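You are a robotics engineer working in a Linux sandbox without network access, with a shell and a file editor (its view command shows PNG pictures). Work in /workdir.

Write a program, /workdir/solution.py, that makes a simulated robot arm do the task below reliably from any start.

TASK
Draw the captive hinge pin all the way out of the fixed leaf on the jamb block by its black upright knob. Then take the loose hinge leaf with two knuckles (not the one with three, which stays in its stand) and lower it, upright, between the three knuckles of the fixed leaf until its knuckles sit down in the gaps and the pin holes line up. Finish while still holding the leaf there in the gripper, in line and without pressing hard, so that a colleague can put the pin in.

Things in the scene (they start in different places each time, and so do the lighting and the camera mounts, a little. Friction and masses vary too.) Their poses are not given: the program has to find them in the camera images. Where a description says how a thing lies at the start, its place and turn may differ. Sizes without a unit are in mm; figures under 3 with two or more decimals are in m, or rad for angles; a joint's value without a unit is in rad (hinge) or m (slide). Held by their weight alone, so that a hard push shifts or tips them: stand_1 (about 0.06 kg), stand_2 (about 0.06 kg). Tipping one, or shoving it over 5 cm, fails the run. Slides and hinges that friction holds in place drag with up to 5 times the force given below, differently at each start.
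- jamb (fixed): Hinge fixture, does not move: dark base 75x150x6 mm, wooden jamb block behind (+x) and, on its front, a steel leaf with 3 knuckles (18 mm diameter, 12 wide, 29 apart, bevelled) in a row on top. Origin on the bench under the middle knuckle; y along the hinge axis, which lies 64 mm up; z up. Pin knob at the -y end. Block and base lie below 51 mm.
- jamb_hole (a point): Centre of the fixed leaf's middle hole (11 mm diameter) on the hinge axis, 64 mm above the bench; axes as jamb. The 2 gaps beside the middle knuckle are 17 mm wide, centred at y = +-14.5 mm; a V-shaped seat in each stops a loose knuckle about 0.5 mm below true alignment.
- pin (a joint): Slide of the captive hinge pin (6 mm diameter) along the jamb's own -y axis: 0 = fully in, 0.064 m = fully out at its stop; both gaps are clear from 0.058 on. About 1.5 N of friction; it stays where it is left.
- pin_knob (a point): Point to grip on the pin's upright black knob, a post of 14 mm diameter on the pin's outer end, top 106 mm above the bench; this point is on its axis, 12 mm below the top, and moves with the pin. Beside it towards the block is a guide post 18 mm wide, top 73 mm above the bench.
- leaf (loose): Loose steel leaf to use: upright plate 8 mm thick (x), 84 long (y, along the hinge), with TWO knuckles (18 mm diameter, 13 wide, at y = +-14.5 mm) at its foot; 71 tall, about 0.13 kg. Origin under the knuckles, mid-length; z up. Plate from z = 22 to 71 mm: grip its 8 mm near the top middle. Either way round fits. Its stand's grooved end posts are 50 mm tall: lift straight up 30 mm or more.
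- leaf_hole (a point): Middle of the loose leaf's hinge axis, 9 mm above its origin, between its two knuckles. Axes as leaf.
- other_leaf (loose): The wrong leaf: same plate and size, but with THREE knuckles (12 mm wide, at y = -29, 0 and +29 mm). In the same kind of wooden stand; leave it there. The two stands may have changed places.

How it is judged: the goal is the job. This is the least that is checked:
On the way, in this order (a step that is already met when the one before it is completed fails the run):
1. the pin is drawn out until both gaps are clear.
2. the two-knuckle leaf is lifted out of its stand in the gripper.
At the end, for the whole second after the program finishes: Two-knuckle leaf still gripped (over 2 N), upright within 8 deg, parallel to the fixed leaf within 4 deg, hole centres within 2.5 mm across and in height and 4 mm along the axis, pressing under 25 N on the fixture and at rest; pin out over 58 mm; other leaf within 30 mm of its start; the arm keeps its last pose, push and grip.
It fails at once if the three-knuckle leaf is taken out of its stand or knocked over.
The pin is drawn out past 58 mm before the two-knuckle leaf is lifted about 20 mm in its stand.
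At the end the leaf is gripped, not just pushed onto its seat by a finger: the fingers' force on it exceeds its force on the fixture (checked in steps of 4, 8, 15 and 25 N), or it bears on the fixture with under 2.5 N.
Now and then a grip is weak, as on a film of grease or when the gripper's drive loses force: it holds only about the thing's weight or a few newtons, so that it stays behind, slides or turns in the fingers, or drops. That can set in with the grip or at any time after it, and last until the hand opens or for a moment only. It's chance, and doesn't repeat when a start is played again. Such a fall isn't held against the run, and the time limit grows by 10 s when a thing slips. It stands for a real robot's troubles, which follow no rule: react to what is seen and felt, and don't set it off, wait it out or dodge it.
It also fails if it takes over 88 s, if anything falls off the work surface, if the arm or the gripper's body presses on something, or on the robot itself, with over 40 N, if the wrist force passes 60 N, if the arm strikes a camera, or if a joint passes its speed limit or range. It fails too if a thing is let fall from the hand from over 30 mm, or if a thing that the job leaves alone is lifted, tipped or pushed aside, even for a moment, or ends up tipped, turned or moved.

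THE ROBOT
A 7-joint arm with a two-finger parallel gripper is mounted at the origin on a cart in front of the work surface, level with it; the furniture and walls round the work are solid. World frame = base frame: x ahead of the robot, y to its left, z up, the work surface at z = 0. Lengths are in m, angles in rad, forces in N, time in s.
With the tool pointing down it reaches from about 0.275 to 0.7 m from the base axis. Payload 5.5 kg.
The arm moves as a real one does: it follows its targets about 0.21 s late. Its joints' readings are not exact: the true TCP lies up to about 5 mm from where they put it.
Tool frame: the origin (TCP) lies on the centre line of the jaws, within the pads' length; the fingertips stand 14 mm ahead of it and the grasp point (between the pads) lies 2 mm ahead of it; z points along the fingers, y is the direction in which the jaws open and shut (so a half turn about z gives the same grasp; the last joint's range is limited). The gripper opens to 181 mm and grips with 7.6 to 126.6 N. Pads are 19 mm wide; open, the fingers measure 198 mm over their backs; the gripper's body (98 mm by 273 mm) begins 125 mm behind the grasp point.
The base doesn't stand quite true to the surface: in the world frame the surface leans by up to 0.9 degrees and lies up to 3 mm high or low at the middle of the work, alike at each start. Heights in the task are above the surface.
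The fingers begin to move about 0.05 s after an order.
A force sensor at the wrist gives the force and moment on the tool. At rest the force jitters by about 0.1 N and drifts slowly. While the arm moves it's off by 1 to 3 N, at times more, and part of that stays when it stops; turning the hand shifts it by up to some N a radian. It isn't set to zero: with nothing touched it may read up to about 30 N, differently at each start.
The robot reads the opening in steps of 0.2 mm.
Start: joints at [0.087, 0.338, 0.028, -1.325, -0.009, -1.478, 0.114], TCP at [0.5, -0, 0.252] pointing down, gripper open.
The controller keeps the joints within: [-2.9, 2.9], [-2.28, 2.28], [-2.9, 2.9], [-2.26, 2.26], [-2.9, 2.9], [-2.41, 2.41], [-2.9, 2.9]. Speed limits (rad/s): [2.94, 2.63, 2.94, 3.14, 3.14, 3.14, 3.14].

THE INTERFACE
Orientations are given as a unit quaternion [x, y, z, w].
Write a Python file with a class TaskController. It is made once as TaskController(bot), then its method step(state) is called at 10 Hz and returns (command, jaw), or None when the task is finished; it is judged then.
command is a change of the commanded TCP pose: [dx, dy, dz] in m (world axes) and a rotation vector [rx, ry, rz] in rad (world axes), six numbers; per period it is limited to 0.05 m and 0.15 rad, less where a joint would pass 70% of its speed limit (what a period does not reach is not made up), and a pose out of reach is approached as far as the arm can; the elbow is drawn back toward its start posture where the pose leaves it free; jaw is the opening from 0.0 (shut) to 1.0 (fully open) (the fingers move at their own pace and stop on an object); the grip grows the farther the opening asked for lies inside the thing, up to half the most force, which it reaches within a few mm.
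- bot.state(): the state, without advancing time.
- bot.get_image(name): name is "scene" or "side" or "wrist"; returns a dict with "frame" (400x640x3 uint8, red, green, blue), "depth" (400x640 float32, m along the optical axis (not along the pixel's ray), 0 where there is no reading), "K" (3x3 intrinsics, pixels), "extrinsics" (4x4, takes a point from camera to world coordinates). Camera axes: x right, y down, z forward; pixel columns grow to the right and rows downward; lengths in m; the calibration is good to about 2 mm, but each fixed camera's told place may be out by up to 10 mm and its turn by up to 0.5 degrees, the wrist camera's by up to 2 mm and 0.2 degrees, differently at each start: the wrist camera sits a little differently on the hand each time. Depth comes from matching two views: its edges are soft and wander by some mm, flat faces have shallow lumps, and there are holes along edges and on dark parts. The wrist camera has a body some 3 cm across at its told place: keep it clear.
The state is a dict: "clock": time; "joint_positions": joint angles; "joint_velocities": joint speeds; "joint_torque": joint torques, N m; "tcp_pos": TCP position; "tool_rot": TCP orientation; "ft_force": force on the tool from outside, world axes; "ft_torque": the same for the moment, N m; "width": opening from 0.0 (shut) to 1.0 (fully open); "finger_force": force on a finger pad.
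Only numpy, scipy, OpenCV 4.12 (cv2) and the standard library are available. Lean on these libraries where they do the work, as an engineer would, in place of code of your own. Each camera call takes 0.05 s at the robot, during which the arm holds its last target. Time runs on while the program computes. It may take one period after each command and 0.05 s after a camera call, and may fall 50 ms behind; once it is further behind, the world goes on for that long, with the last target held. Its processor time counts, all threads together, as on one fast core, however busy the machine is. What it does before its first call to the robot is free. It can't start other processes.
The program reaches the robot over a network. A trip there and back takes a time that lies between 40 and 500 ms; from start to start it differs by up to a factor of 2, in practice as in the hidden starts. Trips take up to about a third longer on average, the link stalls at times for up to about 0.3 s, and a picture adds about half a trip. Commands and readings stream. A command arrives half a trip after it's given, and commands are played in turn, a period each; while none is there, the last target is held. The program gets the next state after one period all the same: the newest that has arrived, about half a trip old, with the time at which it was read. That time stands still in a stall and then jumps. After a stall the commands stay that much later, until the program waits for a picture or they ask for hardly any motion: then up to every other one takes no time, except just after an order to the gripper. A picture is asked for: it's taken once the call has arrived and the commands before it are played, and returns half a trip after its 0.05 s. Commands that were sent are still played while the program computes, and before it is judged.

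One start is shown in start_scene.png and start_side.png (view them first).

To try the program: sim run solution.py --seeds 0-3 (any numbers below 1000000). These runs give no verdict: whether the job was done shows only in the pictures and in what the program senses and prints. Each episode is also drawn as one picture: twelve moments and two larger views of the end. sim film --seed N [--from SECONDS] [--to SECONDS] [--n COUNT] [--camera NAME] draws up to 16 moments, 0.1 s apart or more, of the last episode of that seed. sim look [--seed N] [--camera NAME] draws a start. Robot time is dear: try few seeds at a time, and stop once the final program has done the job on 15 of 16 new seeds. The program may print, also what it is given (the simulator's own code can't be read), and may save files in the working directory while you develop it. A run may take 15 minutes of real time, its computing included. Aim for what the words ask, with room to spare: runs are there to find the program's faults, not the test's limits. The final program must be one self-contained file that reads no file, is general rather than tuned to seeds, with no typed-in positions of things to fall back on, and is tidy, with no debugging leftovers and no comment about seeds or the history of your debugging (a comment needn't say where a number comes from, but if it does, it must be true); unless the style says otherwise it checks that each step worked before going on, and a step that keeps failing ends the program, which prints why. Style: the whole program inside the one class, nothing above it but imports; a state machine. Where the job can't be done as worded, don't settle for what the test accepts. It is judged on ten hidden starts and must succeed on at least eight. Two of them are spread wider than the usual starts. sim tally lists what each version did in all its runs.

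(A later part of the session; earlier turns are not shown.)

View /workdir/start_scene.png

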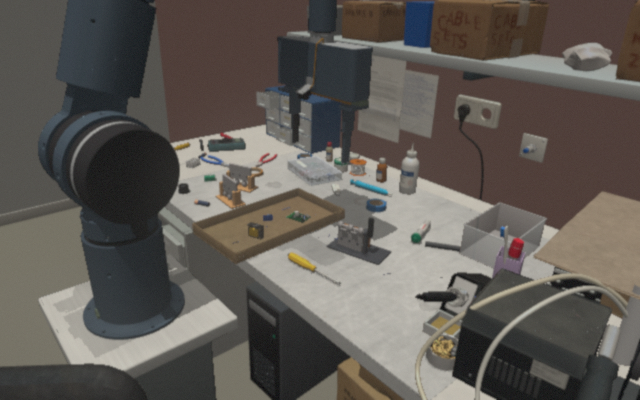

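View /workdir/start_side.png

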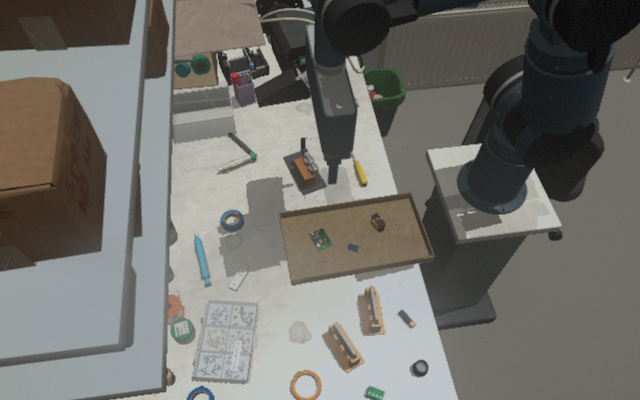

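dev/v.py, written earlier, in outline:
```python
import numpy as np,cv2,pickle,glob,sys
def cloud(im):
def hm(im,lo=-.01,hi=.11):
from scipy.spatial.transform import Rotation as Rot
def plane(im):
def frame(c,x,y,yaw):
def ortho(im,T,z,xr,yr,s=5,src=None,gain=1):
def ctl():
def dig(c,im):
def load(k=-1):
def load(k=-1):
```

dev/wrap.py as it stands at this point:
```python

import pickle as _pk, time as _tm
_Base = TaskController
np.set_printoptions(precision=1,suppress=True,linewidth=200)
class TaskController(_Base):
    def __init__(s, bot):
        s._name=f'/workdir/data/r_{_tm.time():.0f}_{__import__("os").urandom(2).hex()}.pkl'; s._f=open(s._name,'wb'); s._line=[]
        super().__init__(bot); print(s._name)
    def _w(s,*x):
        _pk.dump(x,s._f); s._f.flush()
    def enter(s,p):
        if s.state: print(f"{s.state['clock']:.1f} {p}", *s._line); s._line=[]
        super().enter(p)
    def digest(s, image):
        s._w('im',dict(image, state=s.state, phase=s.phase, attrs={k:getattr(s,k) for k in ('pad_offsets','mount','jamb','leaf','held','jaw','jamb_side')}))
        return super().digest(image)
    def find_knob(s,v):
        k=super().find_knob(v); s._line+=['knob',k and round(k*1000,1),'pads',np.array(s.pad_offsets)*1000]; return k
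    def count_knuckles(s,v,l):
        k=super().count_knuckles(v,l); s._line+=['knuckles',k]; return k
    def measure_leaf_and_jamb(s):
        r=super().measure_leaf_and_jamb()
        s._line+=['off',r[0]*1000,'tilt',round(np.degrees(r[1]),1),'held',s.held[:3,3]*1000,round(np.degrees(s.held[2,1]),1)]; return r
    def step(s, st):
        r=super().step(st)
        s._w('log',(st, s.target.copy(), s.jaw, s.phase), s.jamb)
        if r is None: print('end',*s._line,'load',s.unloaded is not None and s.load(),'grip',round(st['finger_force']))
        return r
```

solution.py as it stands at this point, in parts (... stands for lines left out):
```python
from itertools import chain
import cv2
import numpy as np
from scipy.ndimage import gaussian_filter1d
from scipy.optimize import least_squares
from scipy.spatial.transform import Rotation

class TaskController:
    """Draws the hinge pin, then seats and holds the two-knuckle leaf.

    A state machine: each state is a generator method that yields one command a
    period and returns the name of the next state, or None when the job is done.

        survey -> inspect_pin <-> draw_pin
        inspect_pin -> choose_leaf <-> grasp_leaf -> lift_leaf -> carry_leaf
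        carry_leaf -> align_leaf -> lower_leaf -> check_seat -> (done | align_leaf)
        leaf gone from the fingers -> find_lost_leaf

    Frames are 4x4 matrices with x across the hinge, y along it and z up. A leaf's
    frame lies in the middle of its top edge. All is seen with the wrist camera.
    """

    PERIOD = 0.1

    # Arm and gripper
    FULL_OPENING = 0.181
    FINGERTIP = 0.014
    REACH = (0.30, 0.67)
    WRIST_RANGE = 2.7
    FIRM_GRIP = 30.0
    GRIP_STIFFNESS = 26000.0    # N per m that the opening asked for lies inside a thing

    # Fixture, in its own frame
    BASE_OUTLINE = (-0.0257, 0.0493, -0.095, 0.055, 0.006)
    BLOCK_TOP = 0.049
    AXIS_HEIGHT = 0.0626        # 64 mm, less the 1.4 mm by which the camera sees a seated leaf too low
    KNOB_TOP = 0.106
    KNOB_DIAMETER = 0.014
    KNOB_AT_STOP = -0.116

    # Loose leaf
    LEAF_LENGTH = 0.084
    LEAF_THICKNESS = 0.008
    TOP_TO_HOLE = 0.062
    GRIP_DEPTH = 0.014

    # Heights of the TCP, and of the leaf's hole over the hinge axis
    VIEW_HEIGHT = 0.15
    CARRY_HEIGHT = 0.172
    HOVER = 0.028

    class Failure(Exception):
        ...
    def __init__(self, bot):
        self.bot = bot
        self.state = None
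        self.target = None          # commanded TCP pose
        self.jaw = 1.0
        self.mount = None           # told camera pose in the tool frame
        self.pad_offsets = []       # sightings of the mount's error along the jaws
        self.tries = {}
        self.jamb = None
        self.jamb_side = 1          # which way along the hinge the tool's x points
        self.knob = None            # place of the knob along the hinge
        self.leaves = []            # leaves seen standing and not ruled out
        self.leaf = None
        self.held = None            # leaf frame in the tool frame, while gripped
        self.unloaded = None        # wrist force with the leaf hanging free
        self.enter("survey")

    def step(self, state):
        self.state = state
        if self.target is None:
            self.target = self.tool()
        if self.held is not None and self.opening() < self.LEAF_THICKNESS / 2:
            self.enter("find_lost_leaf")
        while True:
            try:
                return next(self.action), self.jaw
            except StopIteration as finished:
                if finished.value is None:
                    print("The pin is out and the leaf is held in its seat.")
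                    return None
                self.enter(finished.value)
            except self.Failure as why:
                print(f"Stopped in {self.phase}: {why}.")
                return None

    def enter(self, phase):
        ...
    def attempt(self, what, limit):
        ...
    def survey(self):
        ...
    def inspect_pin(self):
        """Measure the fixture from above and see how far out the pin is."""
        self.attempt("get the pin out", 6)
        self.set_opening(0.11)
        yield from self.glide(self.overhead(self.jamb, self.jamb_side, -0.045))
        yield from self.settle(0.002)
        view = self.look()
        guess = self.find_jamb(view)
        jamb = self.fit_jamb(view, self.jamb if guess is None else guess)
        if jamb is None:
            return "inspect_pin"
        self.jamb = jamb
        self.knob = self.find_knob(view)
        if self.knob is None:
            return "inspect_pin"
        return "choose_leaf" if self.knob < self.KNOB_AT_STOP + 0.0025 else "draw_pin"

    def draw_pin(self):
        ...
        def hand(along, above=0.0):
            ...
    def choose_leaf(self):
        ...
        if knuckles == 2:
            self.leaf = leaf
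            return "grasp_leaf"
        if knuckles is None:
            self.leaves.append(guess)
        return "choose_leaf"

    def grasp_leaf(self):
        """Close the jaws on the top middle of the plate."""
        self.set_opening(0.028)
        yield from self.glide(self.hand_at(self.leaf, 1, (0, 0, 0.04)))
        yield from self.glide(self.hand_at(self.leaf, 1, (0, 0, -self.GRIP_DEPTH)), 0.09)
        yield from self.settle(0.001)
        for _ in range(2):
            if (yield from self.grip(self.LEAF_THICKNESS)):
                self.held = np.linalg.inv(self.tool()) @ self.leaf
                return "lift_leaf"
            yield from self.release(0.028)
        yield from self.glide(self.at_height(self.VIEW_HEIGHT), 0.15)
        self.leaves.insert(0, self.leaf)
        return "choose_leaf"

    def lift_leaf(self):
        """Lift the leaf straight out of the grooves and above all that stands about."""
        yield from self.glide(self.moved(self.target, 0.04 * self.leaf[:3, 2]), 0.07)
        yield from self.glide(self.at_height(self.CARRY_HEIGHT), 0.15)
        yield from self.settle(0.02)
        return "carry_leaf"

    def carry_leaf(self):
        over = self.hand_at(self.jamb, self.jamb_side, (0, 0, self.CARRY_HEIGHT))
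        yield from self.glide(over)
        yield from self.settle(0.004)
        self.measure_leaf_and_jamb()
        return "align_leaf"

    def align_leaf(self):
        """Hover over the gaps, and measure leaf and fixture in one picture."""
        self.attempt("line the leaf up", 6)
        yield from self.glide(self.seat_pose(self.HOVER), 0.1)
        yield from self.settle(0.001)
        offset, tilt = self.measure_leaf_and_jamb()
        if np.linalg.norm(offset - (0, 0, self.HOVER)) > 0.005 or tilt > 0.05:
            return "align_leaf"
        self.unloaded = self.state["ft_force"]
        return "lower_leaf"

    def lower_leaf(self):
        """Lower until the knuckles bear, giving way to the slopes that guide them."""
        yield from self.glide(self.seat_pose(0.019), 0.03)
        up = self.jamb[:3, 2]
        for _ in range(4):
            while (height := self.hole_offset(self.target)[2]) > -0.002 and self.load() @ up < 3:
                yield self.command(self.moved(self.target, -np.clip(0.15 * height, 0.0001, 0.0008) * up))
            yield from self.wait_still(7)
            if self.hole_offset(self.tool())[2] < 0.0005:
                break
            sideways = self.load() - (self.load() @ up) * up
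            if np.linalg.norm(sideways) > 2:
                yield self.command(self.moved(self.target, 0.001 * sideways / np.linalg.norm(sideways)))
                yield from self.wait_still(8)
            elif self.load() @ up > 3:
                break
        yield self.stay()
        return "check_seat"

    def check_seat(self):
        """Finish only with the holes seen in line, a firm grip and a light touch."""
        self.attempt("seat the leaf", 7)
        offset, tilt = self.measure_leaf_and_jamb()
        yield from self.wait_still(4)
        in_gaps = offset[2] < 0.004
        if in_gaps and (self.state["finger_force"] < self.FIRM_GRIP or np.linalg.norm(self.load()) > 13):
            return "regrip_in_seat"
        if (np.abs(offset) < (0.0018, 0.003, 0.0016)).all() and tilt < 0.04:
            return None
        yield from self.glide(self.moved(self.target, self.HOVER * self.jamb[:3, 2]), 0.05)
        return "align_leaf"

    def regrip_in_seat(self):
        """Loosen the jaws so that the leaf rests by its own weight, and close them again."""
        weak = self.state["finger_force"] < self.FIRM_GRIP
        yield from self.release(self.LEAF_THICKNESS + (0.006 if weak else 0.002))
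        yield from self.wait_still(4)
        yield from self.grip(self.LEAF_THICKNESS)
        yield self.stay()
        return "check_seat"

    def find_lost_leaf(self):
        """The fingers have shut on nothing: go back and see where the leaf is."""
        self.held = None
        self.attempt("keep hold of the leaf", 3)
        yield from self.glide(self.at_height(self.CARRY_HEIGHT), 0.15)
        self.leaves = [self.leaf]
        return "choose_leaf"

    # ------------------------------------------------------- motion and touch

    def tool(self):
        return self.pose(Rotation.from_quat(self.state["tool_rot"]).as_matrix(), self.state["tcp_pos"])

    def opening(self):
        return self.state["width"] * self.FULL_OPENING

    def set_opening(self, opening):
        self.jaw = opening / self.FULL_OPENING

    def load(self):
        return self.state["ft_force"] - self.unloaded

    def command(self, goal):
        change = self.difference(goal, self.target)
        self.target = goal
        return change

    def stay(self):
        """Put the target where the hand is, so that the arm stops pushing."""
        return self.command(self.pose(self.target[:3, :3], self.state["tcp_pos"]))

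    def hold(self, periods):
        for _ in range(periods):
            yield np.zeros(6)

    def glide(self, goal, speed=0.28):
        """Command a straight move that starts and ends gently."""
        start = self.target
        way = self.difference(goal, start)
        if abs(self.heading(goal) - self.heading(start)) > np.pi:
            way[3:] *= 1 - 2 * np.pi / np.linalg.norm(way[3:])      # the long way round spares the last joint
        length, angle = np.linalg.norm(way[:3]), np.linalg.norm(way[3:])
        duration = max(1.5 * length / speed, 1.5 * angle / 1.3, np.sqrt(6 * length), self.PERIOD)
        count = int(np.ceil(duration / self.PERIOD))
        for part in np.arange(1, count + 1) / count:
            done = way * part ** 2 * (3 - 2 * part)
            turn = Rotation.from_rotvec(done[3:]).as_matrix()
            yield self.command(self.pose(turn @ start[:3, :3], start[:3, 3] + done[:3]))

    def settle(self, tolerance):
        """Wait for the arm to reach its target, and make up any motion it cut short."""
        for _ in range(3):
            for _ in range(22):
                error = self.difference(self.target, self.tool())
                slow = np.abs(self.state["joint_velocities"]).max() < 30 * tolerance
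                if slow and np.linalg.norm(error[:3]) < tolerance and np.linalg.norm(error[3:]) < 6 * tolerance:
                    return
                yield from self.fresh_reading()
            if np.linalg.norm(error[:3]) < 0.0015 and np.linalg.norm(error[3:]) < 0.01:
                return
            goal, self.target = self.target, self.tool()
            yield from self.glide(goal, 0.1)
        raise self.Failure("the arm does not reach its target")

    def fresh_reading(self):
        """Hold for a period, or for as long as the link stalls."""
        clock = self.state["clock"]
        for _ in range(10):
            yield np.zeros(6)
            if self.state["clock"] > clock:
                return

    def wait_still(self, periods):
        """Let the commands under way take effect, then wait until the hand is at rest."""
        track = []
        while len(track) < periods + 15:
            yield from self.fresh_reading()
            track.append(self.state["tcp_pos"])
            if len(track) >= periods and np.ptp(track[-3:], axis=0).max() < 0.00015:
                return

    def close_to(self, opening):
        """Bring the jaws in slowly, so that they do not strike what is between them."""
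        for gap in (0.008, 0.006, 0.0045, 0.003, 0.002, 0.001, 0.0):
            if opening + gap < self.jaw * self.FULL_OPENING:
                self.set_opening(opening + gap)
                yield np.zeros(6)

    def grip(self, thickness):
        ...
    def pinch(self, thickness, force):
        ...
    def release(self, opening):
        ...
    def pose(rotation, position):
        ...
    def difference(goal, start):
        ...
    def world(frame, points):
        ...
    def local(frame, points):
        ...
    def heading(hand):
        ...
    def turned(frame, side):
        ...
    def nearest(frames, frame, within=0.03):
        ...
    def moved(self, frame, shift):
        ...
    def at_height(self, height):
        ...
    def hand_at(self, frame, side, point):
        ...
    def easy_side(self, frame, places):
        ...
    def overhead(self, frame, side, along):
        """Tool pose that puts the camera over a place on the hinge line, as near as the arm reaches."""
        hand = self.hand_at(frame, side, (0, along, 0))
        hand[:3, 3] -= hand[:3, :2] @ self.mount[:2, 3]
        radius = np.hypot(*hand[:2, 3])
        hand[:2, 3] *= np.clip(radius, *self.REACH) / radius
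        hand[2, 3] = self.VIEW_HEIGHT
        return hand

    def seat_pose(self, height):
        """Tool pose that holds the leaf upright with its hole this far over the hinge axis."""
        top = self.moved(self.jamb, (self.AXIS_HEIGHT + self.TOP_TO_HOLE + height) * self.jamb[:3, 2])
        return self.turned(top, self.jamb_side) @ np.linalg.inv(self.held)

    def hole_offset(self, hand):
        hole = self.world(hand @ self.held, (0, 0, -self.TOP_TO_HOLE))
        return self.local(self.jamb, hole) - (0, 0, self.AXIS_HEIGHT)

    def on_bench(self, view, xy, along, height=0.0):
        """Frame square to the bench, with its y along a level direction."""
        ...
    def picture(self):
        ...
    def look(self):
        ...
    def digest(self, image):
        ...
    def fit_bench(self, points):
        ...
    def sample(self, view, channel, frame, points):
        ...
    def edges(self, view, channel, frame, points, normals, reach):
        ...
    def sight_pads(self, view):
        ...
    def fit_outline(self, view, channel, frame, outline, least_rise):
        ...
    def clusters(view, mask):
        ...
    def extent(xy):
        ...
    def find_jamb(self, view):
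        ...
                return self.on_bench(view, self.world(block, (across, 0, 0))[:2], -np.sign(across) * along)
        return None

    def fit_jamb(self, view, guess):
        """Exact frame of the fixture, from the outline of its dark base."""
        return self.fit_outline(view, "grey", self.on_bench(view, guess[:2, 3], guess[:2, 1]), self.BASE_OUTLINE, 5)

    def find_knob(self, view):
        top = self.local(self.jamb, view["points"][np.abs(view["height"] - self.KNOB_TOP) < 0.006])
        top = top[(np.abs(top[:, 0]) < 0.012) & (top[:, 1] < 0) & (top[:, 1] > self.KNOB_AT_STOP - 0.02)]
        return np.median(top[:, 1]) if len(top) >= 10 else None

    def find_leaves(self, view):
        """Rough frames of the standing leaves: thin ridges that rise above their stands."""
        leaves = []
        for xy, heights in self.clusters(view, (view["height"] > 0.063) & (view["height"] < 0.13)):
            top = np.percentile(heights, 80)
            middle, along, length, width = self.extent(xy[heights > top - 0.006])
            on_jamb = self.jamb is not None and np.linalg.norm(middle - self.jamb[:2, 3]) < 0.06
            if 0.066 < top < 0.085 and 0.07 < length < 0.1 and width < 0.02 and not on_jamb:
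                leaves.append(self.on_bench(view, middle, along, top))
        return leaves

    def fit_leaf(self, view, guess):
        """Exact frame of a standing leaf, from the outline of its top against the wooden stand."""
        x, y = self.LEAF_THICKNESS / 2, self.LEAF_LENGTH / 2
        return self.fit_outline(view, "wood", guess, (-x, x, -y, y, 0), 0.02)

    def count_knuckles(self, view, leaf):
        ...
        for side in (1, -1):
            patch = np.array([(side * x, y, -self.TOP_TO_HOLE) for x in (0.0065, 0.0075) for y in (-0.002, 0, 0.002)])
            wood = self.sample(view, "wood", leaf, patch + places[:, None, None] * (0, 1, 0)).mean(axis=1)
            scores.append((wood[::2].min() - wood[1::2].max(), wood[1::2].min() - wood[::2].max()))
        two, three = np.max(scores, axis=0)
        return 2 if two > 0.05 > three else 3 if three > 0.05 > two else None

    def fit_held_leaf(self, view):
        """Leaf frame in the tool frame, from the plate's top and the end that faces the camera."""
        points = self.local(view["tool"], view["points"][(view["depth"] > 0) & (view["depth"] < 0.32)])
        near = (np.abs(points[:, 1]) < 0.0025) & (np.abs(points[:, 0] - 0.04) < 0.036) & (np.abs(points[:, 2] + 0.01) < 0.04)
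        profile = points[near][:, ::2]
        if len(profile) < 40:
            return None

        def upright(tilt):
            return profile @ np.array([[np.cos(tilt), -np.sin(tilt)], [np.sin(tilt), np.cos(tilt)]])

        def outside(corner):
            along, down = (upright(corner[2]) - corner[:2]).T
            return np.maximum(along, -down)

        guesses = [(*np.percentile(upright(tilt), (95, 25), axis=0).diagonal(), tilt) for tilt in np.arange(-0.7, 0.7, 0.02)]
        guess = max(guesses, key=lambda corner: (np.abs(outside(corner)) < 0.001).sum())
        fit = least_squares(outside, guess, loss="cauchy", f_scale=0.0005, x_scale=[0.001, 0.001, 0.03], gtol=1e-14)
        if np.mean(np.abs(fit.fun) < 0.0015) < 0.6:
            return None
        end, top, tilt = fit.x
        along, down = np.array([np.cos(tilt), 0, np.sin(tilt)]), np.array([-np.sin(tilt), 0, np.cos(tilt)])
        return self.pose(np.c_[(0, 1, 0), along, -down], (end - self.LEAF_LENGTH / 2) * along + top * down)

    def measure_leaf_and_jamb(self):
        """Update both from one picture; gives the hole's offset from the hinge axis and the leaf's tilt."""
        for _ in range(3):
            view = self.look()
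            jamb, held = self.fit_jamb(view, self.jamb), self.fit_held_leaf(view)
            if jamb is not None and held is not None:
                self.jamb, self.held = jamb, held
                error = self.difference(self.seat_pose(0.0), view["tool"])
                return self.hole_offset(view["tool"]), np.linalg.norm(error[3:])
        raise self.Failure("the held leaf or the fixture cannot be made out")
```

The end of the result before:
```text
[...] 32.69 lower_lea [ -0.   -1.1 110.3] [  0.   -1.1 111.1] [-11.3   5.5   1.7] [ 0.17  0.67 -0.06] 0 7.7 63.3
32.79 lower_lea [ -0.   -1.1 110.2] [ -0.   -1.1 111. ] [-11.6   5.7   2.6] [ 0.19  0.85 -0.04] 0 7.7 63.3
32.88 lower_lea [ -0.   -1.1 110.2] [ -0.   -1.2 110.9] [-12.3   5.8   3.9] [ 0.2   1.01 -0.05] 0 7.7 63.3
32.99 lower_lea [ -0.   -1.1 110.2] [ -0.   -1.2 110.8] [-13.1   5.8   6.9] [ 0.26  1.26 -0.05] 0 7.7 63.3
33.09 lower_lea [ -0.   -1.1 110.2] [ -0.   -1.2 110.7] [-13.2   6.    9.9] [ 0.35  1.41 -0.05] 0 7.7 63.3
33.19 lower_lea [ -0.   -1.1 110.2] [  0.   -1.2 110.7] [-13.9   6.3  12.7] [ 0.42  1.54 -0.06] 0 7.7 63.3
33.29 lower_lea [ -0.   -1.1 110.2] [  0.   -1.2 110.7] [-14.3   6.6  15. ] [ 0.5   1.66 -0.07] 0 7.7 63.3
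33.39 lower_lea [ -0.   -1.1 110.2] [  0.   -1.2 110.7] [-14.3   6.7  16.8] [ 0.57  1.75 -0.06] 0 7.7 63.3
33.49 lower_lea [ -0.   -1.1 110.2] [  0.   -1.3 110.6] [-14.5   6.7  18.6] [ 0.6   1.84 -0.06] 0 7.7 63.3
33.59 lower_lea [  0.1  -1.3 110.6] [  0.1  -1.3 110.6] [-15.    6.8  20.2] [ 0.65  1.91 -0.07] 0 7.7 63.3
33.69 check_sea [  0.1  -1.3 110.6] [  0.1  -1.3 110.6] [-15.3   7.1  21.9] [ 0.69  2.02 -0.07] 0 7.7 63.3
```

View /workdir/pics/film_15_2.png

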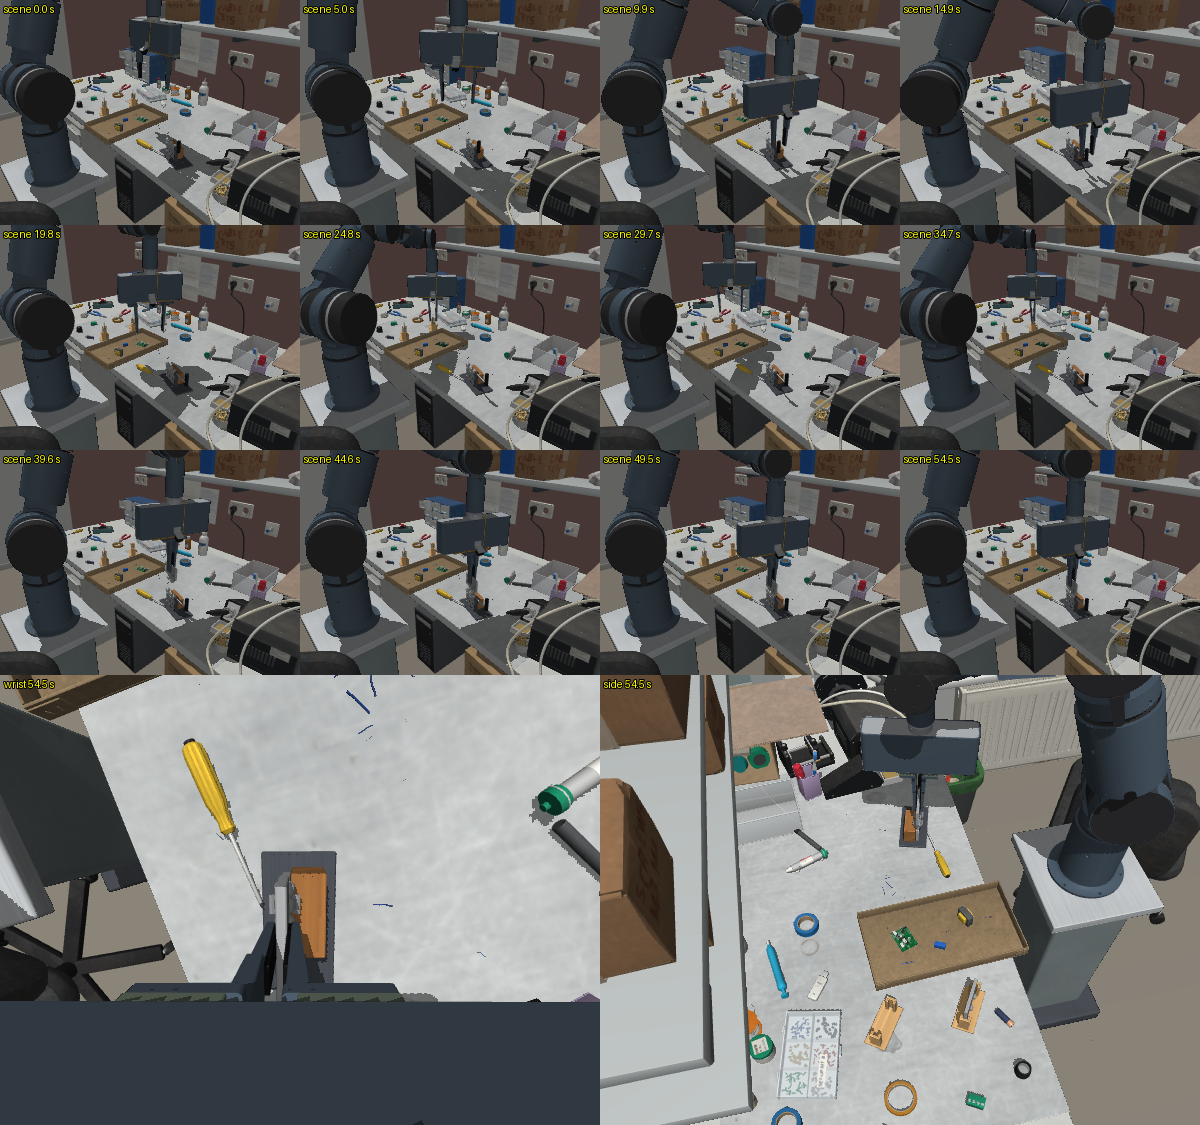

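```bash
cd /workdir; cat > dev/kin.py <<'E'
from v import *
from scipy.optimize import least_squares
def fk(q,d,sg=(1,-1,1),full=False):
    T=np.eye(4);pts=[]
    ax='zyzyzyz';s=[1,sg[0],1,sg[1],1,sg[2],1]
    off=[(0,0,0),(0,0,d[0]),(0,0,0),(d[4],0,d[1]),(d[5],0,0),(0,0,d[2]),(d[6],0,0)]
    for i in range(7):
        M=np.eye(4);M[:3,3]=off[i];M[:3,:3]=Rot.from_euler(ax[i],s[i]*q[i]).as_matrix();T=T@M;pts.append(T[:3,3])
    M=np.diag([-1.,-1,1,1]);M[2,3]=d[3];T=T@M
    return (T,pts) if full else T
if __name__=='__main__':
    L=[l[0] for k in(-1,-2,-3,-4) for l in load(k)['log'][::15]]
    for sg in[(1,-1,1),(1,-1,-1),(1,1,1)]:
        r=least_squares(lambda d:np.concatenate([fk(s['joint_positions'],d,sg)[:3,3]-s['tcp_pos'] for s in L]),[.36,.4,.4,.4,0,0,0])
        print(sg,r.x,np.abs(r.fun).max(),fk(L[0]['joint_positions'],r.x,sg)[:3,:3])
    o=pickle.load(open(glob.glob('/workdir/old/../data/p0*')[0],'rb'))
    H=np.full((300,400),-.05)
    for i in o[:3]:
        P=cloud(i)[i['depth']>0];P=P[(P[:,0]>0)&(P[:,0]<1.2)&(abs(P[:,1])<.8)&(P[:,2]<.8)]
        np.maximum.at(H,(299-(P[:,0]/.004).astype(int),399-((P[:,1]+.8)/.004).astype(int)),P[:,2])
    im=cv2.resize(cv2.applyColorMap(np.clip((H+.05)/.55*255,0,255).astype('u1'),cv2.COLORMAP_TURBO),None,fx=4,fy=4,interpolation=0)
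    for x in range(1,12):
        for y in range(-7,8):
            p=(int(800-y*100),int(1200-x*100));cv2.circle(im,p,2,(255,255,255),-1);h=H[max(0,p[1]//4-6):p[1]//4+6,p[0]//4-6:p[0]//4+6].max();cv2.putText(im,f'{x},{y}:{h*100:.0f}',p,0,.4,(255,255,255))
    cv2.imwrite('/workdir/m0.png',im)
E
python3 dev/kin.py
```

View /workdir/m0.png

```text
(1, -1, 1) [-0.3116  0.4667  0.2668 -0.1518 -0.0096 -0.3114  0.0861] 0.06687295161445518 [[-0.9571  0.2243  0.1833]
 [-0.2244 -0.9743  0.0209]
 [ 0.1833 -0.0212  0.9828]]
(1, -1, -1) [-0.9503  0.5232  0.3435 -0.6804 -0.0292 -0.0532  0.0232] 0.0639564227355482 [[ 1.      0.     -0.001 ]
 [ 0.     -1.      0.0001]
 [-0.001  -0.0001 -1.    ]]
(1, 1, 1) [-0.6273  1.4103  0.2579  0.2249  0.1345 -0.1472 -0.3976] 0.06557654140353408 [[ 0.7815  0.0191 -0.6236]
 [-0.019  -0.9983 -0.0544]
 [-0.6236  0.0543 -0.7799]]
```

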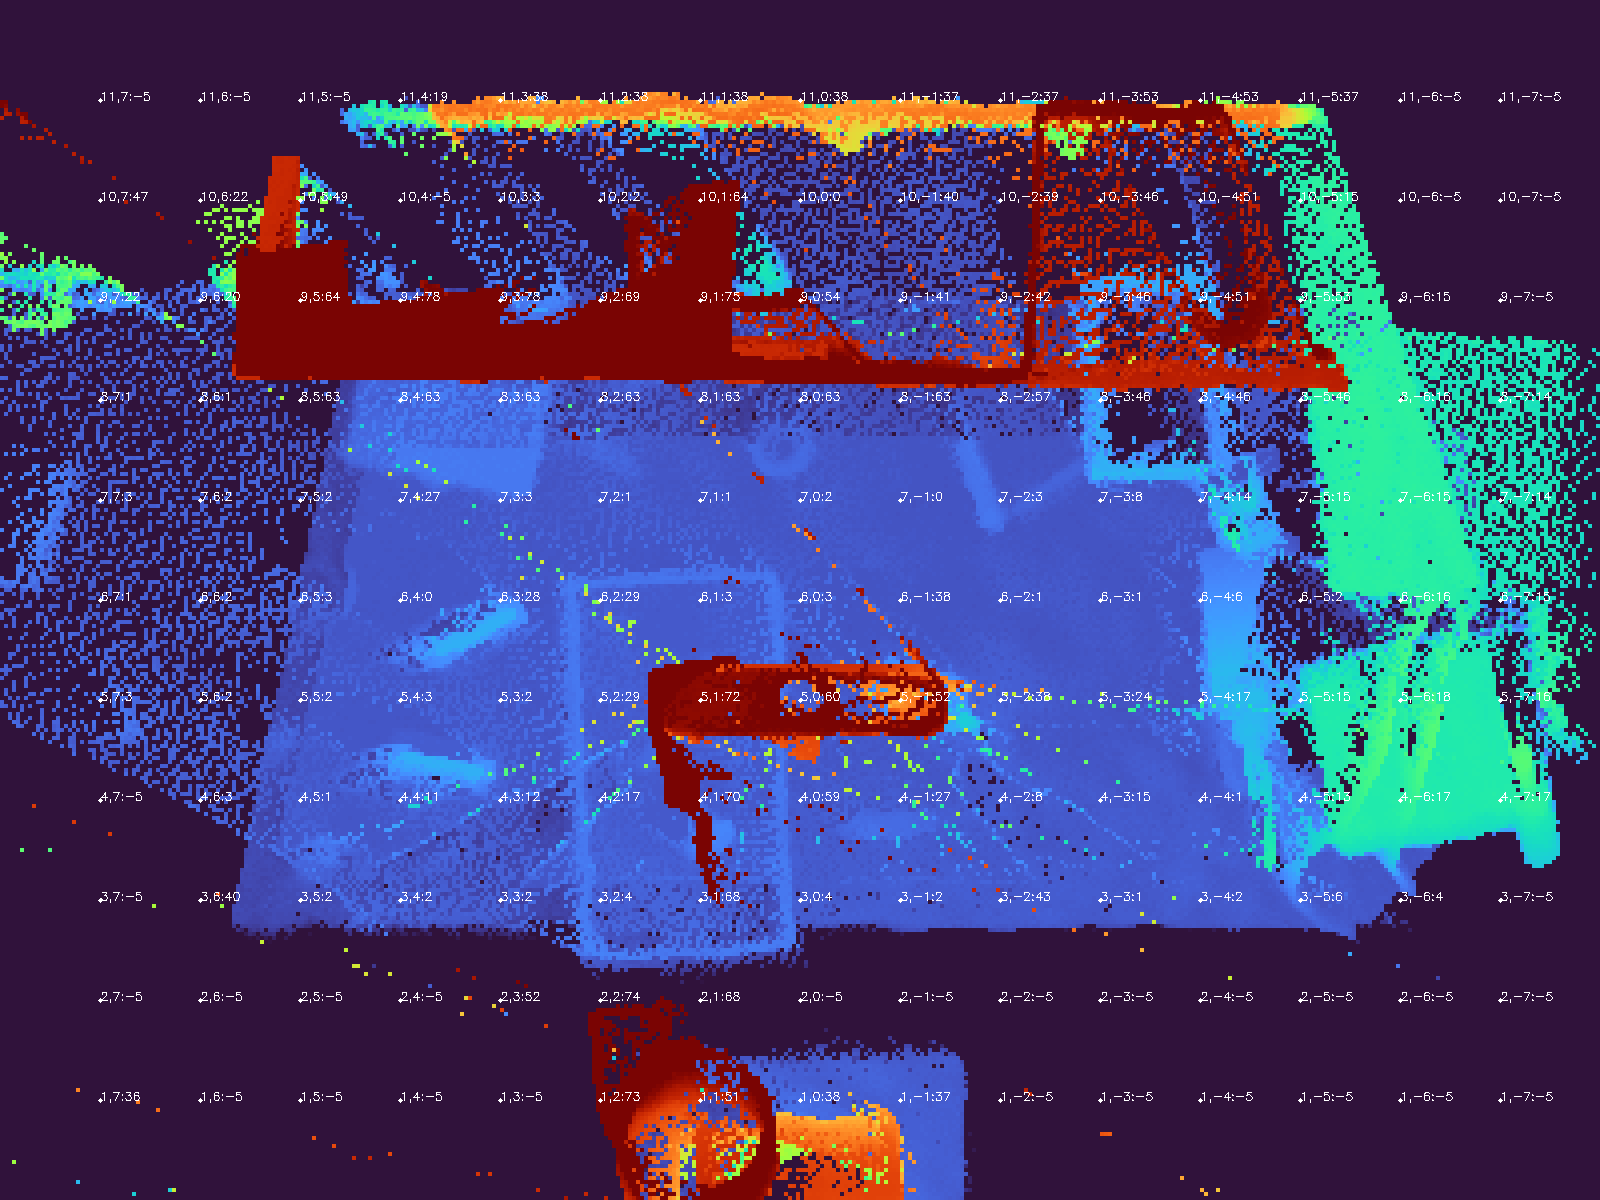

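```bash
cd /workdir; cat > dev/kin.py <<'E'
from v import *
from scipy.optimize import least_squares
S=[1,1,1,-1,1,-1,1]
def fk(q,d,full=False):
    T=np.eye(4);pts=[]
    off=[(0,0,0),(0,d[0],d[1]),(0,0,0),(d[2],d[3],d[4]),(d[5],0,0),(0,d[6],d[7]),(d[8],0,0)]
    for i in range(7):
        M=np.eye(4);M[:3,3]=off[i];c,s=np.cos(S[i]*q[i]),np.sin(S[i]*q[i])
        M[:3,:3]=[[c,0,s],[0,1,0],[-s,0,c]] if i%2 else [[c,-s,0],[s,c,0],[0,0,1]];T=T@M;pts.append(T[:3,3])
    M=np.diag([-1.,-1,1,1]);M[2,3]=d[9];T=T@M
    return (T,pts) if full else T
if __name__=='__main__':
    L=[l[0] for k in(-1,-2,-3,-4) for l in load(k)['log'][::15]]
    import itertools
    for sg in itertools.product((1,-1),repeat=4):
        S[0],S[2],S[4],S[6]=sg
        e=max(np.abs(fk(s['joint_positions'],np.zeros(10))[:3,:3]-Rot.from_quat(s['tool_rot']).as_matrix()).max() for s in L)
        if e<.05:
            r=least_squares(lambda d:np.concatenate([fk(s['joint_positions'],d)[:3,3]-s['tcp_pos'] for s in L]),[0,.36,0,0,.4,0,0,.4,0,.4])
            print(S,e,r.x.round(4).tolist(),np.abs(r.fun).max())
E
python3 dev/kin.py
```

```text
[1, 1, 1, -1, 1, -1, 1] 5.551115123125783e-16 [0.0998, 0.3215, 0.0, -0.089, 0.4307, -0.0, -0.0638, 0.3527, 0.0, 0.442] 2.2164059476637021e-10
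```

```bash
cd /workdir; python3 - <<'E'
s=open('solution.py').read()
def rep(a,b,n=1):
    global s
    assert s.count(a)>=1,a
    s=s.replace(a,b)
def between(a,b,new):
    global s
    i=s.index(a);j=s.index(b,i);s=s[:i]+new+s[j:]
between("        survey -> inspect_pin <-> draw_pin","    Frames are","""        survey -> inspect_pin <-> draw_pin
        inspect_pin -> choose_leaf -> grasp_leaf -> lift_leaf -> carry_leaf
        carry_leaf -> align_leaf -> lower_leaf -> check_seat -> done
        check_seat -> regrip_in_seat or align_leaf, if it finds fault
        leaf gone from the fingers -> find_lost_leaf -> choose_leaf, grasp_leaf or pick_lying_leaf
        pick_lying_leaf -> seat_leaning_leaf -> swing_upright -> check_seat

""")
rep("    GRIP_DEPTH = 0.014\n","""    KNUCKLE_RADIUS = 0.009
    GRIP_DEPTH = 0.014

    # Taking up a fallen leaf by its ends
    END_GRIP_DEPTH = 0.016
    PICK_LEAN = np.radians(15)      # of the hand
    SEAT_LEAN = np.radians(60)      # of the leaf, as its knuckles go into the gaps
""")
rep("    FINGERTIP = 0.014\n","    FINGERTIP = 0.014\n    PAD_WIDTH = 0.019\n")
rep("""        self.unloaded = None        # wrist force with the leaf hanging free
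""","""        self.span = None            # size of the leaf between the pads
        self.unloaded = None        # wrist force with nothing touched
""")
rep("self.opening() < self.LEAF_THICKNESS / 2:","self.opening() < self.span - 0.004:")
rep("self.knob < self.KNOB_AT_STOP + 0.0025","self.knob < self.KNOB_AT_STOP + 0.0035")
between("    def grasp_leaf","    def carry_leaf",'''    def grasp_leaf(self):
        """Close the jaws on the top middle of the plate."""
        self.set_opening(0.028)
        yield from self.glide(self.hand_at(self.leaf, 1, (0, 0, 0.04)))
        yield from self.glide(self.hand_at(self.leaf, 1, (0, 0, -self.GRIP_DEPTH)), 0.09)
        yield from self.settle(0.001)
        self.unloaded = self.state["ft_force"]
        for _ in range(2):
            if (yield from self.grip(self.LEAF_THICKNESS)):
                self.held, self.span = np.linalg.inv(self.tool()) @ self.leaf, self.LEAF_THICKNESS
                return "check_seat" if self.on_jamb(self.leaf) else "lift_leaf"
            yield from self.release(0.028)
        return "find_lost_leaf"

    def lift_leaf(self):
        """Lift the leaf straight out of the grooves and above all that stands about."""
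        start = self.target
        for command in self.glide(self.moved(start, 0.04 * self.leaf[:3, 2]), 0.05):
            yield command
            if self.state["finger_force"] < self.FIRM_GRIP / 2 and self.target[2, 3] < start[2, 3] + 0.02:
                # The grip has gone slack with the leaf still in its grooves: let go and take it again.
                self.held = None
                yield from self.release(0.028)
                return "find_lost_leaf"
        yield from self.glide(self.at_height(self.CARRY_HEIGHT), 0.15)
        yield from self.settle(0.02)
        return "carry_leaf"

''')
between("    def lower_leaf","    def check_seat",'''    def lower_leaf(self):
        yield from self.lower_into_gaps(0.0)
        return "check_seat"

''')
between("        weak = self.state[","        yield self.stay()\n        return \"check_seat\"\n\n    def find_lost",'''        weak = self.state["finger_force"] < self.FIRM_GRIP
        yield from self.release(self.span + (0.006 if weak else 0.002))
        yield from self.wait_still(4)
        yield from self.grip(self.span)
''')
between("    def find_lost_leaf","    # ------------------------------------------------------- motion",'''    def find_lost_leaf(self):
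        """Look down on where the leaf left the fingers: it may stand in its stand or the gaps, or lie flat."""
        self.held = None
        self.attempt("keep hold of the leaf", 4)
        spot = self.pose(np.eye(3), self.state["tcp_pos"] * (1, 1, 0))
        yield from self.glide(self.at_height(self.CARRY_HEIGHT), 0.15)
        self.set_opening(0.11)
        over = self.overhead(self.jamb, self.jamb_side, 0.0)
        over[:3, 3] = self.within_reach(spot[:3, 3] - over[:3, :2] @ self.mount[:2, 3], self.CARRY_HEIGHT)
        yield from self.glide(over)
        yield from self.settle(0.002)
        view = self.look()
        top = self.AXIS_HEIGHT + self.TOP_TO_HOLE
        if any(self.on_jamb(ridge) for ridge in self.find_ridges(view, top)):
            self.jamb = self.refit_jamb(view)
            self.jamb_side = self.easy_side(self.jamb, (0.0,))
            self.leaf = self.seated_leaf(0.0, 0.0)
            return "grasp_leaf"
        standing = self.nearest(self.find_leaves(view), self.leaf)
        if standing is not None:
            self.leaves = [standing]
            return "choose_leaf"
        self.leaf = self.find_lying_leaf(view, spot[:2, 3], 0.2)
        return "pick_lying_leaf"

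    def pick_lying_leaf(self):
        """Take a leaf that lies flat by its ends, near its top edge, with the fingertips down on the bench."""
        self.set_opening(self.LEAF_LENGTH + 0.016)
        hand = self.hand_on_ends(self.leaf)
        yield from self.glide(self.pose(hand[:3, :3], (*hand[:2, 3], self.CARRY_HEIGHT)))
        yield from self.glide(self.moved(hand, (0, 0, 0.11)))
        yield from self.settle(0.002)
        view = self.look()
        self.leaf = self.find_lying_leaf(view, self.leaf[:2, 3], 0.12)
        hand = self.hand_on_ends(self.leaf)
        if not self.room_for_fingers(view, hand):
            raise self.Failure("the fallen leaf lies too close to other things to be gripped")
        yield from self.glide(self.moved(hand, (0, 0, 0.012)), 0.1)
        yield from self.settle(0.002)
        self.unloaded = self.state["ft_force"]
        yield from self.feel_down(hand, 0.002)
        if not (yield from self.grip(self.LEAF_LENGTH)):
            yield from self.release(self.LEAF_LENGTH + 0.016)
            return "find_lost_leaf"
        leaf = self.turned(self.leaf, -np.sign(self.leaf[:3, 1] @ hand[:3, 1]))
        self.held, self.span = np.linalg.inv(self.tool()) @ leaf, self.LEAF_LENGTH
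        self.held[1, 3] = 0.0
        yield from self.glide(self.at_height(self.CARRY_HEIGHT), 0.15)
        return "seat_leaning_leaf"

    def seat_leaning_leaf(self):
        """Put the knuckles into the gaps with the leaf leaning like an open hinge."""
        lean = self.leaning_angle()
        self.jamb_side = 1 if self.jamb[:2, 0] @ self.jamb[:2, 3] > 0 else -1
        hover = self.seat_pose(self.HOVER, lean)
        yield from self.glide(self.pose(hover[:3, :3], (*hover[:2, 3], self.CARRY_HEIGHT)))
        yield from self.glide(hover, 0.1)
        yield from self.settle(0.001)
        self.jamb = self.refit_jamb(self.look())
        self.unloaded = self.state["ft_force"]
        yield from self.lower_into_gaps(lean)
        if self.hole_offset(self.tool())[2] > 0.005:
            raise self.Failure("the fallen leaf's knuckles do not go into the gaps")
        return "swing_upright"

    def swing_upright(self):
        """Swing the leaf up about its seated knuckles, letting it turn between lightly closed pads."""
        yield from self.pinch(self.LEAF_LENGTH, 6)
        start, lean = self.target, self.leaning_angle()
        first = self.world(self.seated_leaf(0.0, lean), (0, 0, -self.END_GRIP_DEPTH))
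        for part in np.linspace(0, 1, 30):
            # The arc shrinks a little, which keeps the knuckles down in their seats.
            pivot = self.world(self.seated_leaf(0.0, lean * (1 - part)), (0, 0, -self.END_GRIP_DEPTH - 0.004 * part))
            yield self.command(self.moved(start, pivot - first))
        yield from self.wait_still(8)
        yield from self.grip(self.LEAF_LENGTH)
        yield self.stay()
        self.held = np.linalg.inv(self.tool()) @ self.seated_leaf(0.0, 0.0)
        return "check_seat"

''')
rep('''    def close_to(self''','''    def feel_down(self, goal, beyond):
        """Sink, ever more slowly, to a little beyond a pose's height, and stop at the first touch."""
        up = self.jamb[:3, 2]
        while (height := (self.target[:3, 3] - goal[:3, 3]) @ up) > -beyond:
            if self.load() @ up > 3:
                yield self.stay()
                break
            yield self.command(self.moved(self.target, -np.clip(0.15 * height, 0.0001, 0.0008) * up))
        yield from self.wait_still(6)

    def lower_into_gaps(self, lean):
        """Lower until the knuckles bear, giving way to the slopes that guide them."""
        yield from self.glide(self.seat_pose(0.019, lean), 0.03)
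        up = self.jamb[:3, 2]
        for _ in range(4):
            yield from self.feel_down(self.seat_pose(0.0, lean), 0.004 if lean else 0.0015)
            if self.hole_offset(self.tool())[2] < 0.0007:
                break
            sideways = self.load() - (self.load() @ up) * up
            if np.linalg.norm(sideways) > 1.5:
                yield self.command(self.moved(self.target, 0.0012 * sideways / np.linalg.norm(sideways)))
                yield from self.wait_still(8)
            elif self.load() @ up > 3:
                break
        yield self.stay()

    def close_to(self''')
between("        hand[:3, 3] -= hand[:3, :2] @ self.mount[:2, 3]","    def hole_offset",'''        hand[:3, 3] = self.within_reach(hand[:3, 3] - hand[:3, :2] @ self.mount[:2, 3], self.VIEW_HEIGHT)
        return hand

    def within_reach(self, point, height):
        radius = np.hypot(*point[:2])
        return *(point[:2] * np.clip(radius, *self.REACH) / radius), height

    def hand_on_ends(self, leaf):
        """Tool pose for the ends of a lying leaf: leaning towards its top, a pad corner level with its underside."""
        along, up = leaf[:3, 1], self.jamb[:3, 2]
        back = np.cross(along, np.cross(up, along))
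        back = Rotation.from_rotvec(-self.PICK_LEAN * along).apply(back / np.linalg.norm(back))
        along = along * np.sign(np.cross(along, -back)[:2] @ leaf[:2, 3])
        tip = self.world(leaf, (0, 0, -self.END_GRIP_DEPTH))
        tip[2] = leaf[2, 3] - self.LEAF_THICKNESS / 2 + self.PAD_WIDTH / 2 * np.sin(self.PICK_LEAN)
        return self.pose(np.c_[np.cross(along, -back), along, -back], tip + self.FINGERTIP * back)

    def leaning_angle(self):
        """Lean of a leaf gripped by its ends, to the side that keeps the hand pointing down."""
        return -np.sign(self.held[2, 0]) * -self.SEAT_LEAN

    def on_jamb(self, frame):
        return self.jamb is not None and np.linalg.norm(frame[:2, 3] - self.jamb[:2, 3]) < 0.04

    def seated_leaf(self, height, lean):
        """Frame of a leaf with its hole this far over the hinge axis, leaning about that axis."""
        hinge = self.pose(Rotation.from_rotvec((0, lean, 0)).as_matrix(), (0, 0, self.AXIS_HEIGHT + height))
        return self.turned(self.jamb, self.jamb_side) @ hinge @ self.pose(np.eye(3), (0, 0, self.TOP_TO_HOLE))

    def seat_pose(self, height, lean=0.0):
        """Tool pose that holds the leaf there."""
        return self.seated_leaf(height, lean) @ np.linalg.inv(self.held)

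''')
rep("-np.sign(self.held[2, 0]) * -self.SEAT_LEAN","np.sign(self.held[2, 0]) * self.SEAT_LEAN")
rep('''    def find_knob(''','''    def refit_jamb(self, view):
        """The fixture's frame from this view, or as last measured if too little of it shows."""
        jamb = self.fit_jamb(view, self.jamb)
        return self.jamb if jamb is None else jamb

    def find_knob(''')
between("    def find_leaves(","    def fit_leaf(",'''    def find_ridges(self, view, height):
        """Rough frames of upright plates with their top edge at about this height."""
        ridges = []
        for xy, heights in self.clusters(view, (view["height"] > height - 0.013) & (view["height"] < height + 0.05)):
            top = np.percentile(heights, 80)
            middle, along, length, width = self.extent(xy[heights > top - 0.006])
            if abs(top - height) < 0.01 and 0.07 < length < 0.1 and width < 0.02:
                ridges.append(self.on_bench(view, middle, along, top))
        return ridges

    def find_leaves(self, view):
        """Rough frames of the leaves that are in their stands."""
        return [ridge for ridge in self.find_ridges(view, self.TOP_IN_STAND) if not self.on_jamb(ridge)]

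''')
rep("    TOP_TO_HOLE = 0.062\n","    PLATE_HEIGHT = 0.049\n    TOP_TO_HOLE = 0.062\n    TOP_IN_STAND = 0.076\n")
between("    def fit_held_leaf(","    def measure_leaf_and_jamb",'''    def find_lying_leaf(self, view, around, reach):
        """Frame, x upward, of a leaf lying near a place: its relief is matched to a map of the heights."""
        steel = np.isfinite(view["height"]) & (view["height"] < 0.04)
        xy = view["points"][steel][:, :2]
        heights = np.where(view["wood"][steel] < 0.1, np.clip(view["height"][steel], 0, 0.025), 0)
        heading = 0.0
        for cell, half, turns in ((0.002, reach, np.arange(0, 360, 5)), (0.0005, 0.075, np.arange(-5, 6))):
            bins = [centre + np.arange(-half, half + cell / 2, cell) for centre in around]
            total, count = (cv2.GaussianBlur(np.histogram2d(*xy.T, bins, weights=w)[0], (0, 0), 0.0012 / cell)
                            for w in (heights, None))
            relief = (total / (count + 1e-6)).astype(np.float32)
            matches = []
            for angle in heading + np.radians(turns):
                template = self.lying_relief(angle, cell)
                _, score, _, corner = cv2.minMaxLoc(cv2.matchTemplate(relief, template, cv2.TM_CCOEFF_NORMED))
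                matches.append((score, angle, (np.array(corner[::-1]) + len(template) / 2) * cell - half))
            score, heading, shift = max(matches, key=lambda match: match[0])
            around = around + shift

        middle = self.on_bench(view, around, (-np.sin(heading), np.cos(heading)))
        face = self.local(middle, view["points"][steel])
        face = face[(np.abs(face[:, 0] - 0.01) < 0.018) & (np.abs(face[:, 1]) < 0.035)]
        if score < 0.7 or len(face) < 100:
            raise self.Failure("the leaf has fallen and is not to be seen lying flat")
        plane = np.linalg.lstsq(np.c_[face[:, :2], np.ones(len(face))], face[:, 2], rcond=None)[0]
        if np.abs(plane[:2] - (-0.08, 0)).max() > 0.12:
            raise self.Failure("the leaf has fallen and lies askew on something")
        normal = np.r_[-plane[:2], 1] / np.hypot(1, np.hypot(*plane[:2]))
        along = np.cross((1, 0, plane[0]), normal) / np.hypot(1, plane[0])
        edge = (self.TOP_TO_HOLE + self.KNUCKLE_RADIUS) / 2
        top = np.array([edge, 0, plane @ (edge, 0, 1)]) - normal * self.LEAF_THICKNESS / 2
        return middle @ self.pose(np.c_[normal, along, np.cross(normal, along)], top)

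    def lying_relief(self, heading, cell):
        """Heights of a leaf that rests on its knuckles and top edge, with its top towards a heading."""
        x, y = np.meshgrid(*[np.arange(-0.056, 0.056 + cell / 2, cell)] * 2, indexing="ij")
        radius = self.KNUCKLE_RADIUS
        from_hole = x * np.cos(heading) + y * np.sin(heading) + (self.TOP_TO_HOLE - radius) / 2
        aside = np.abs(y * np.cos(heading) - x * np.sin(heading))
        between = (np.abs(aside - 0.0145) < 0.0065)
        plate = (from_hole > self.TOP_TO_HOLE - self.PLATE_HEIGHT) & (aside < self.LEAF_LENGTH / 2)
        flat = (plate | between & (from_hole > 0)) & (from_hole < self.TOP_TO_HOLE)
        face = flat * np.interp(from_hole, (0, self.TOP_TO_HOLE), (radius + self.LEAF_THICKNESS / 2, self.LEAF_THICKNESS))
        knuckles = between * (np.abs(from_hole) < radius) * (radius + np.sqrt(np.abs(radius ** 2 - from_hole ** 2)))
        return cv2.GaussianBlur(np.maximum(face, knuckles).astype(np.float32), (0, 0), 0.0015 / cell)

    def room_for_fingers(self, view, hand):
        """True if nothing stands where the open fingers would come down."""
        x, y, z = self.local(hand, view["points"][np.isfinite(view["height"])]).T
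        beside = np.abs(y) - self.LEAF_LENGTH / 2
        return np.sum((np.abs(x) < 0.012) & (beside > 0.005) & (beside < 0.018 - 0.3 * np.minimum(z, 0)) & (z < 0.006)) < 15

    def fit_held_leaf(self, view):
        """Leaf frame in the tool frame, from the corner between the plate's top and the side the camera sees."""
        by_ends = self.span == self.LEAF_LENGTH
        x, y, z = self.local(view["tool"], view["points"][(view["depth"] > 0) & (view["depth"] < 0.32)]).T
        if by_ends:
            near = (np.abs(y) < 0.025) & (np.abs(x) < 0.025) & (np.abs(z) < 0.035)
        else:
            near = (np.abs(y) < 0.0025) & (x > 0.004) & (x < 0.076) & (z > -0.05) & (z < 0.03)
        profile = np.c_[x, z][near]
        if len(profile) < 40:
            return None

        def upright(tilt):
            return profile @ np.array([[np.cos(tilt), -np.sin(tilt)], [np.sin(tilt), np.cos(tilt)]])

        def outside(corner):
            ahead, down = (upright(corner[2]) - corner[:2]).T
            return np.maximum(ahead, -down)

        guesses = [(*np.percentile(upright(tilt), (95, 15), axis=0).diagonal(), tilt) for tilt in np.arange(-0.7, 0.7, 0.02)]
        guess = max(guesses, key=lambda corner: (np.abs(outside(corner)) < 0.001).sum())
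        fit = least_squares(outside, guess, loss="cauchy", f_scale=0.0005, x_scale=[0.001, 0.001, 0.03], gtol=1e-14)
        if np.mean(np.abs(fit.fun) < 0.0015) < 0.6:
            return None
        side, top, tilt = fit.x
        ahead, down = np.array([np.cos(tilt), 0, np.sin(tilt)]), np.array([-np.sin(tilt), 0, np.cos(tilt)])
        if by_ends:
            return self.pose(np.c_[ahead, (0, -1, 0), -down], (side - self.LEAF_THICKNESS / 2) * ahead + top * down)
        return self.pose(np.c_[(0, 1, 0), ahead, -down], (side - self.LEAF_LENGTH / 2) * ahead + top * down)

''')
open('solution.py','w').write(s)
E
sed -i "s/'jaw','jamb_side')/'jaw','jamb_side','span')/" dev/wrap.py
cat > dev/laydown.py <<'E'

# Test rig only: sets the leaf down on the bench leaning, so that it topples and the recovery can be tried.
_Logged = TaskController
class TaskController(_Logged):
    def carry_leaf(s):
        if hasattr(s,'_laid'): return (yield from super().carry_leaf())
        s._laid=1
        rng=np.random.default_rng(int(abs(s.jamb[0,3])*1e6))
        lean=rng.choice([-1,1])*0.25; yaw=np.pi/2+rng.uniform(-.6,.6)
        xy=(0.50+rng.uniform(0,.03),0.075) if rng.random()<.0 else (0.655,-0.0)
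        xy=PLACE(s,rng)
        R=Rotation.from_euler('z',yaw-np.pi/2).as_matrix()@Rotation.from_euler('y',lean).as_matrix()
        T=s.pose(R,np.array([*xy,0.009+0.007])+R[:,2]*0.062)@np.linalg.inv(s.held)
        yield from s.glide(s.pose(T[:3,:3],(*T[:2,3],s.CARRY_HEIGHT)))
        yield from s.glide(T,.1); yield from s.settle(.002)
        held,s.held=s.held,None
        yield from s.release(0.15); yield from s.hold(5)
        print('laid',xy,lean,yaw)
        return "find_lost_leaf"
def PLACE(s,rng): return (0.47,0.085)
E
python3 - <<'E'
import sys;sys.path.insert(0,'/workdir/dev')
from v import *
c=ctl();d=load('cece')
for i in d['ims']:
    if i['phase'] in('align_leaf','check_seat'):
        v=dig(c,i);c.span=.008;h=c.fit_held_leaf(v);print(h[:3,3]*1000,np.degrees(h[2,1]))
# geometry self-check of the end grip
c.jamb=np.eye(4);c.jamb[:3,3]=(.5,-.15,0)
for hd in (0,np.pi,1.2):
    u=np.array([np.cos(hd),np.sin(hd),-.08]);u/=np.linalg.norm(u);n=np.array([.08*np.cos(hd),.08*np.sin(hd),1]);n/=np.linalg.norm(n)
    L=c.pose(np.c_[n,np.cross(u,n),u],(.5,.1,.004));H=c.hand_on_ends(L)
    c.held=np.linalg.inv(H)@c.turned(L,-np.sign(L[:3,1]@H[:3,1]));c.jamb_side=1
    print('back',-H[:3,2],'x',H[:3,0],H[:3,3],'lean',c.leaning_angle());S=c.seat_pose(0,c.leaning_angle());print('  seat back',-S[:3,2],S[:3,0],S[:3,3])
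E
```

```text
[  1.5196   0.     -14.4599] 0.5329514143995436
[  1.2437   0.     -14.5145] 1.0220868211847456
[  1.7292   0.     -14.2462] 0.2735829516354983
back [0.2588 0.     0.9659] x [ 0.9659  0.     -0.2588] [0.4877 0.1    0.016 ] lean 1.0471975511965976
  seat back [-0.335  -0.      0.9422] [0.9422 0.     0.335 ] [ 0.5367 -0.15    0.0965]
back [-0.2588  0.      0.9659] x [ 0.9659 -0.      0.2588] [0.5123 0.1    0.016 ] lean -1.0471975511965976
  seat back [0.335  0.     0.9422] [ 0.9422  0.     -0.335 ] [ 0.4633 -0.15    0.0965]
back [0.0938 0.2412 0.9659] x [ 0.35    0.9003 -0.2588] [0.4955 0.0885 0.016 ] lean 1.0471975511965976
  seat back [-0.335  -0.      0.9422] [ 0.9422 -0.      0.335 ] [ 0.5367 -0.15    0.0965]
```

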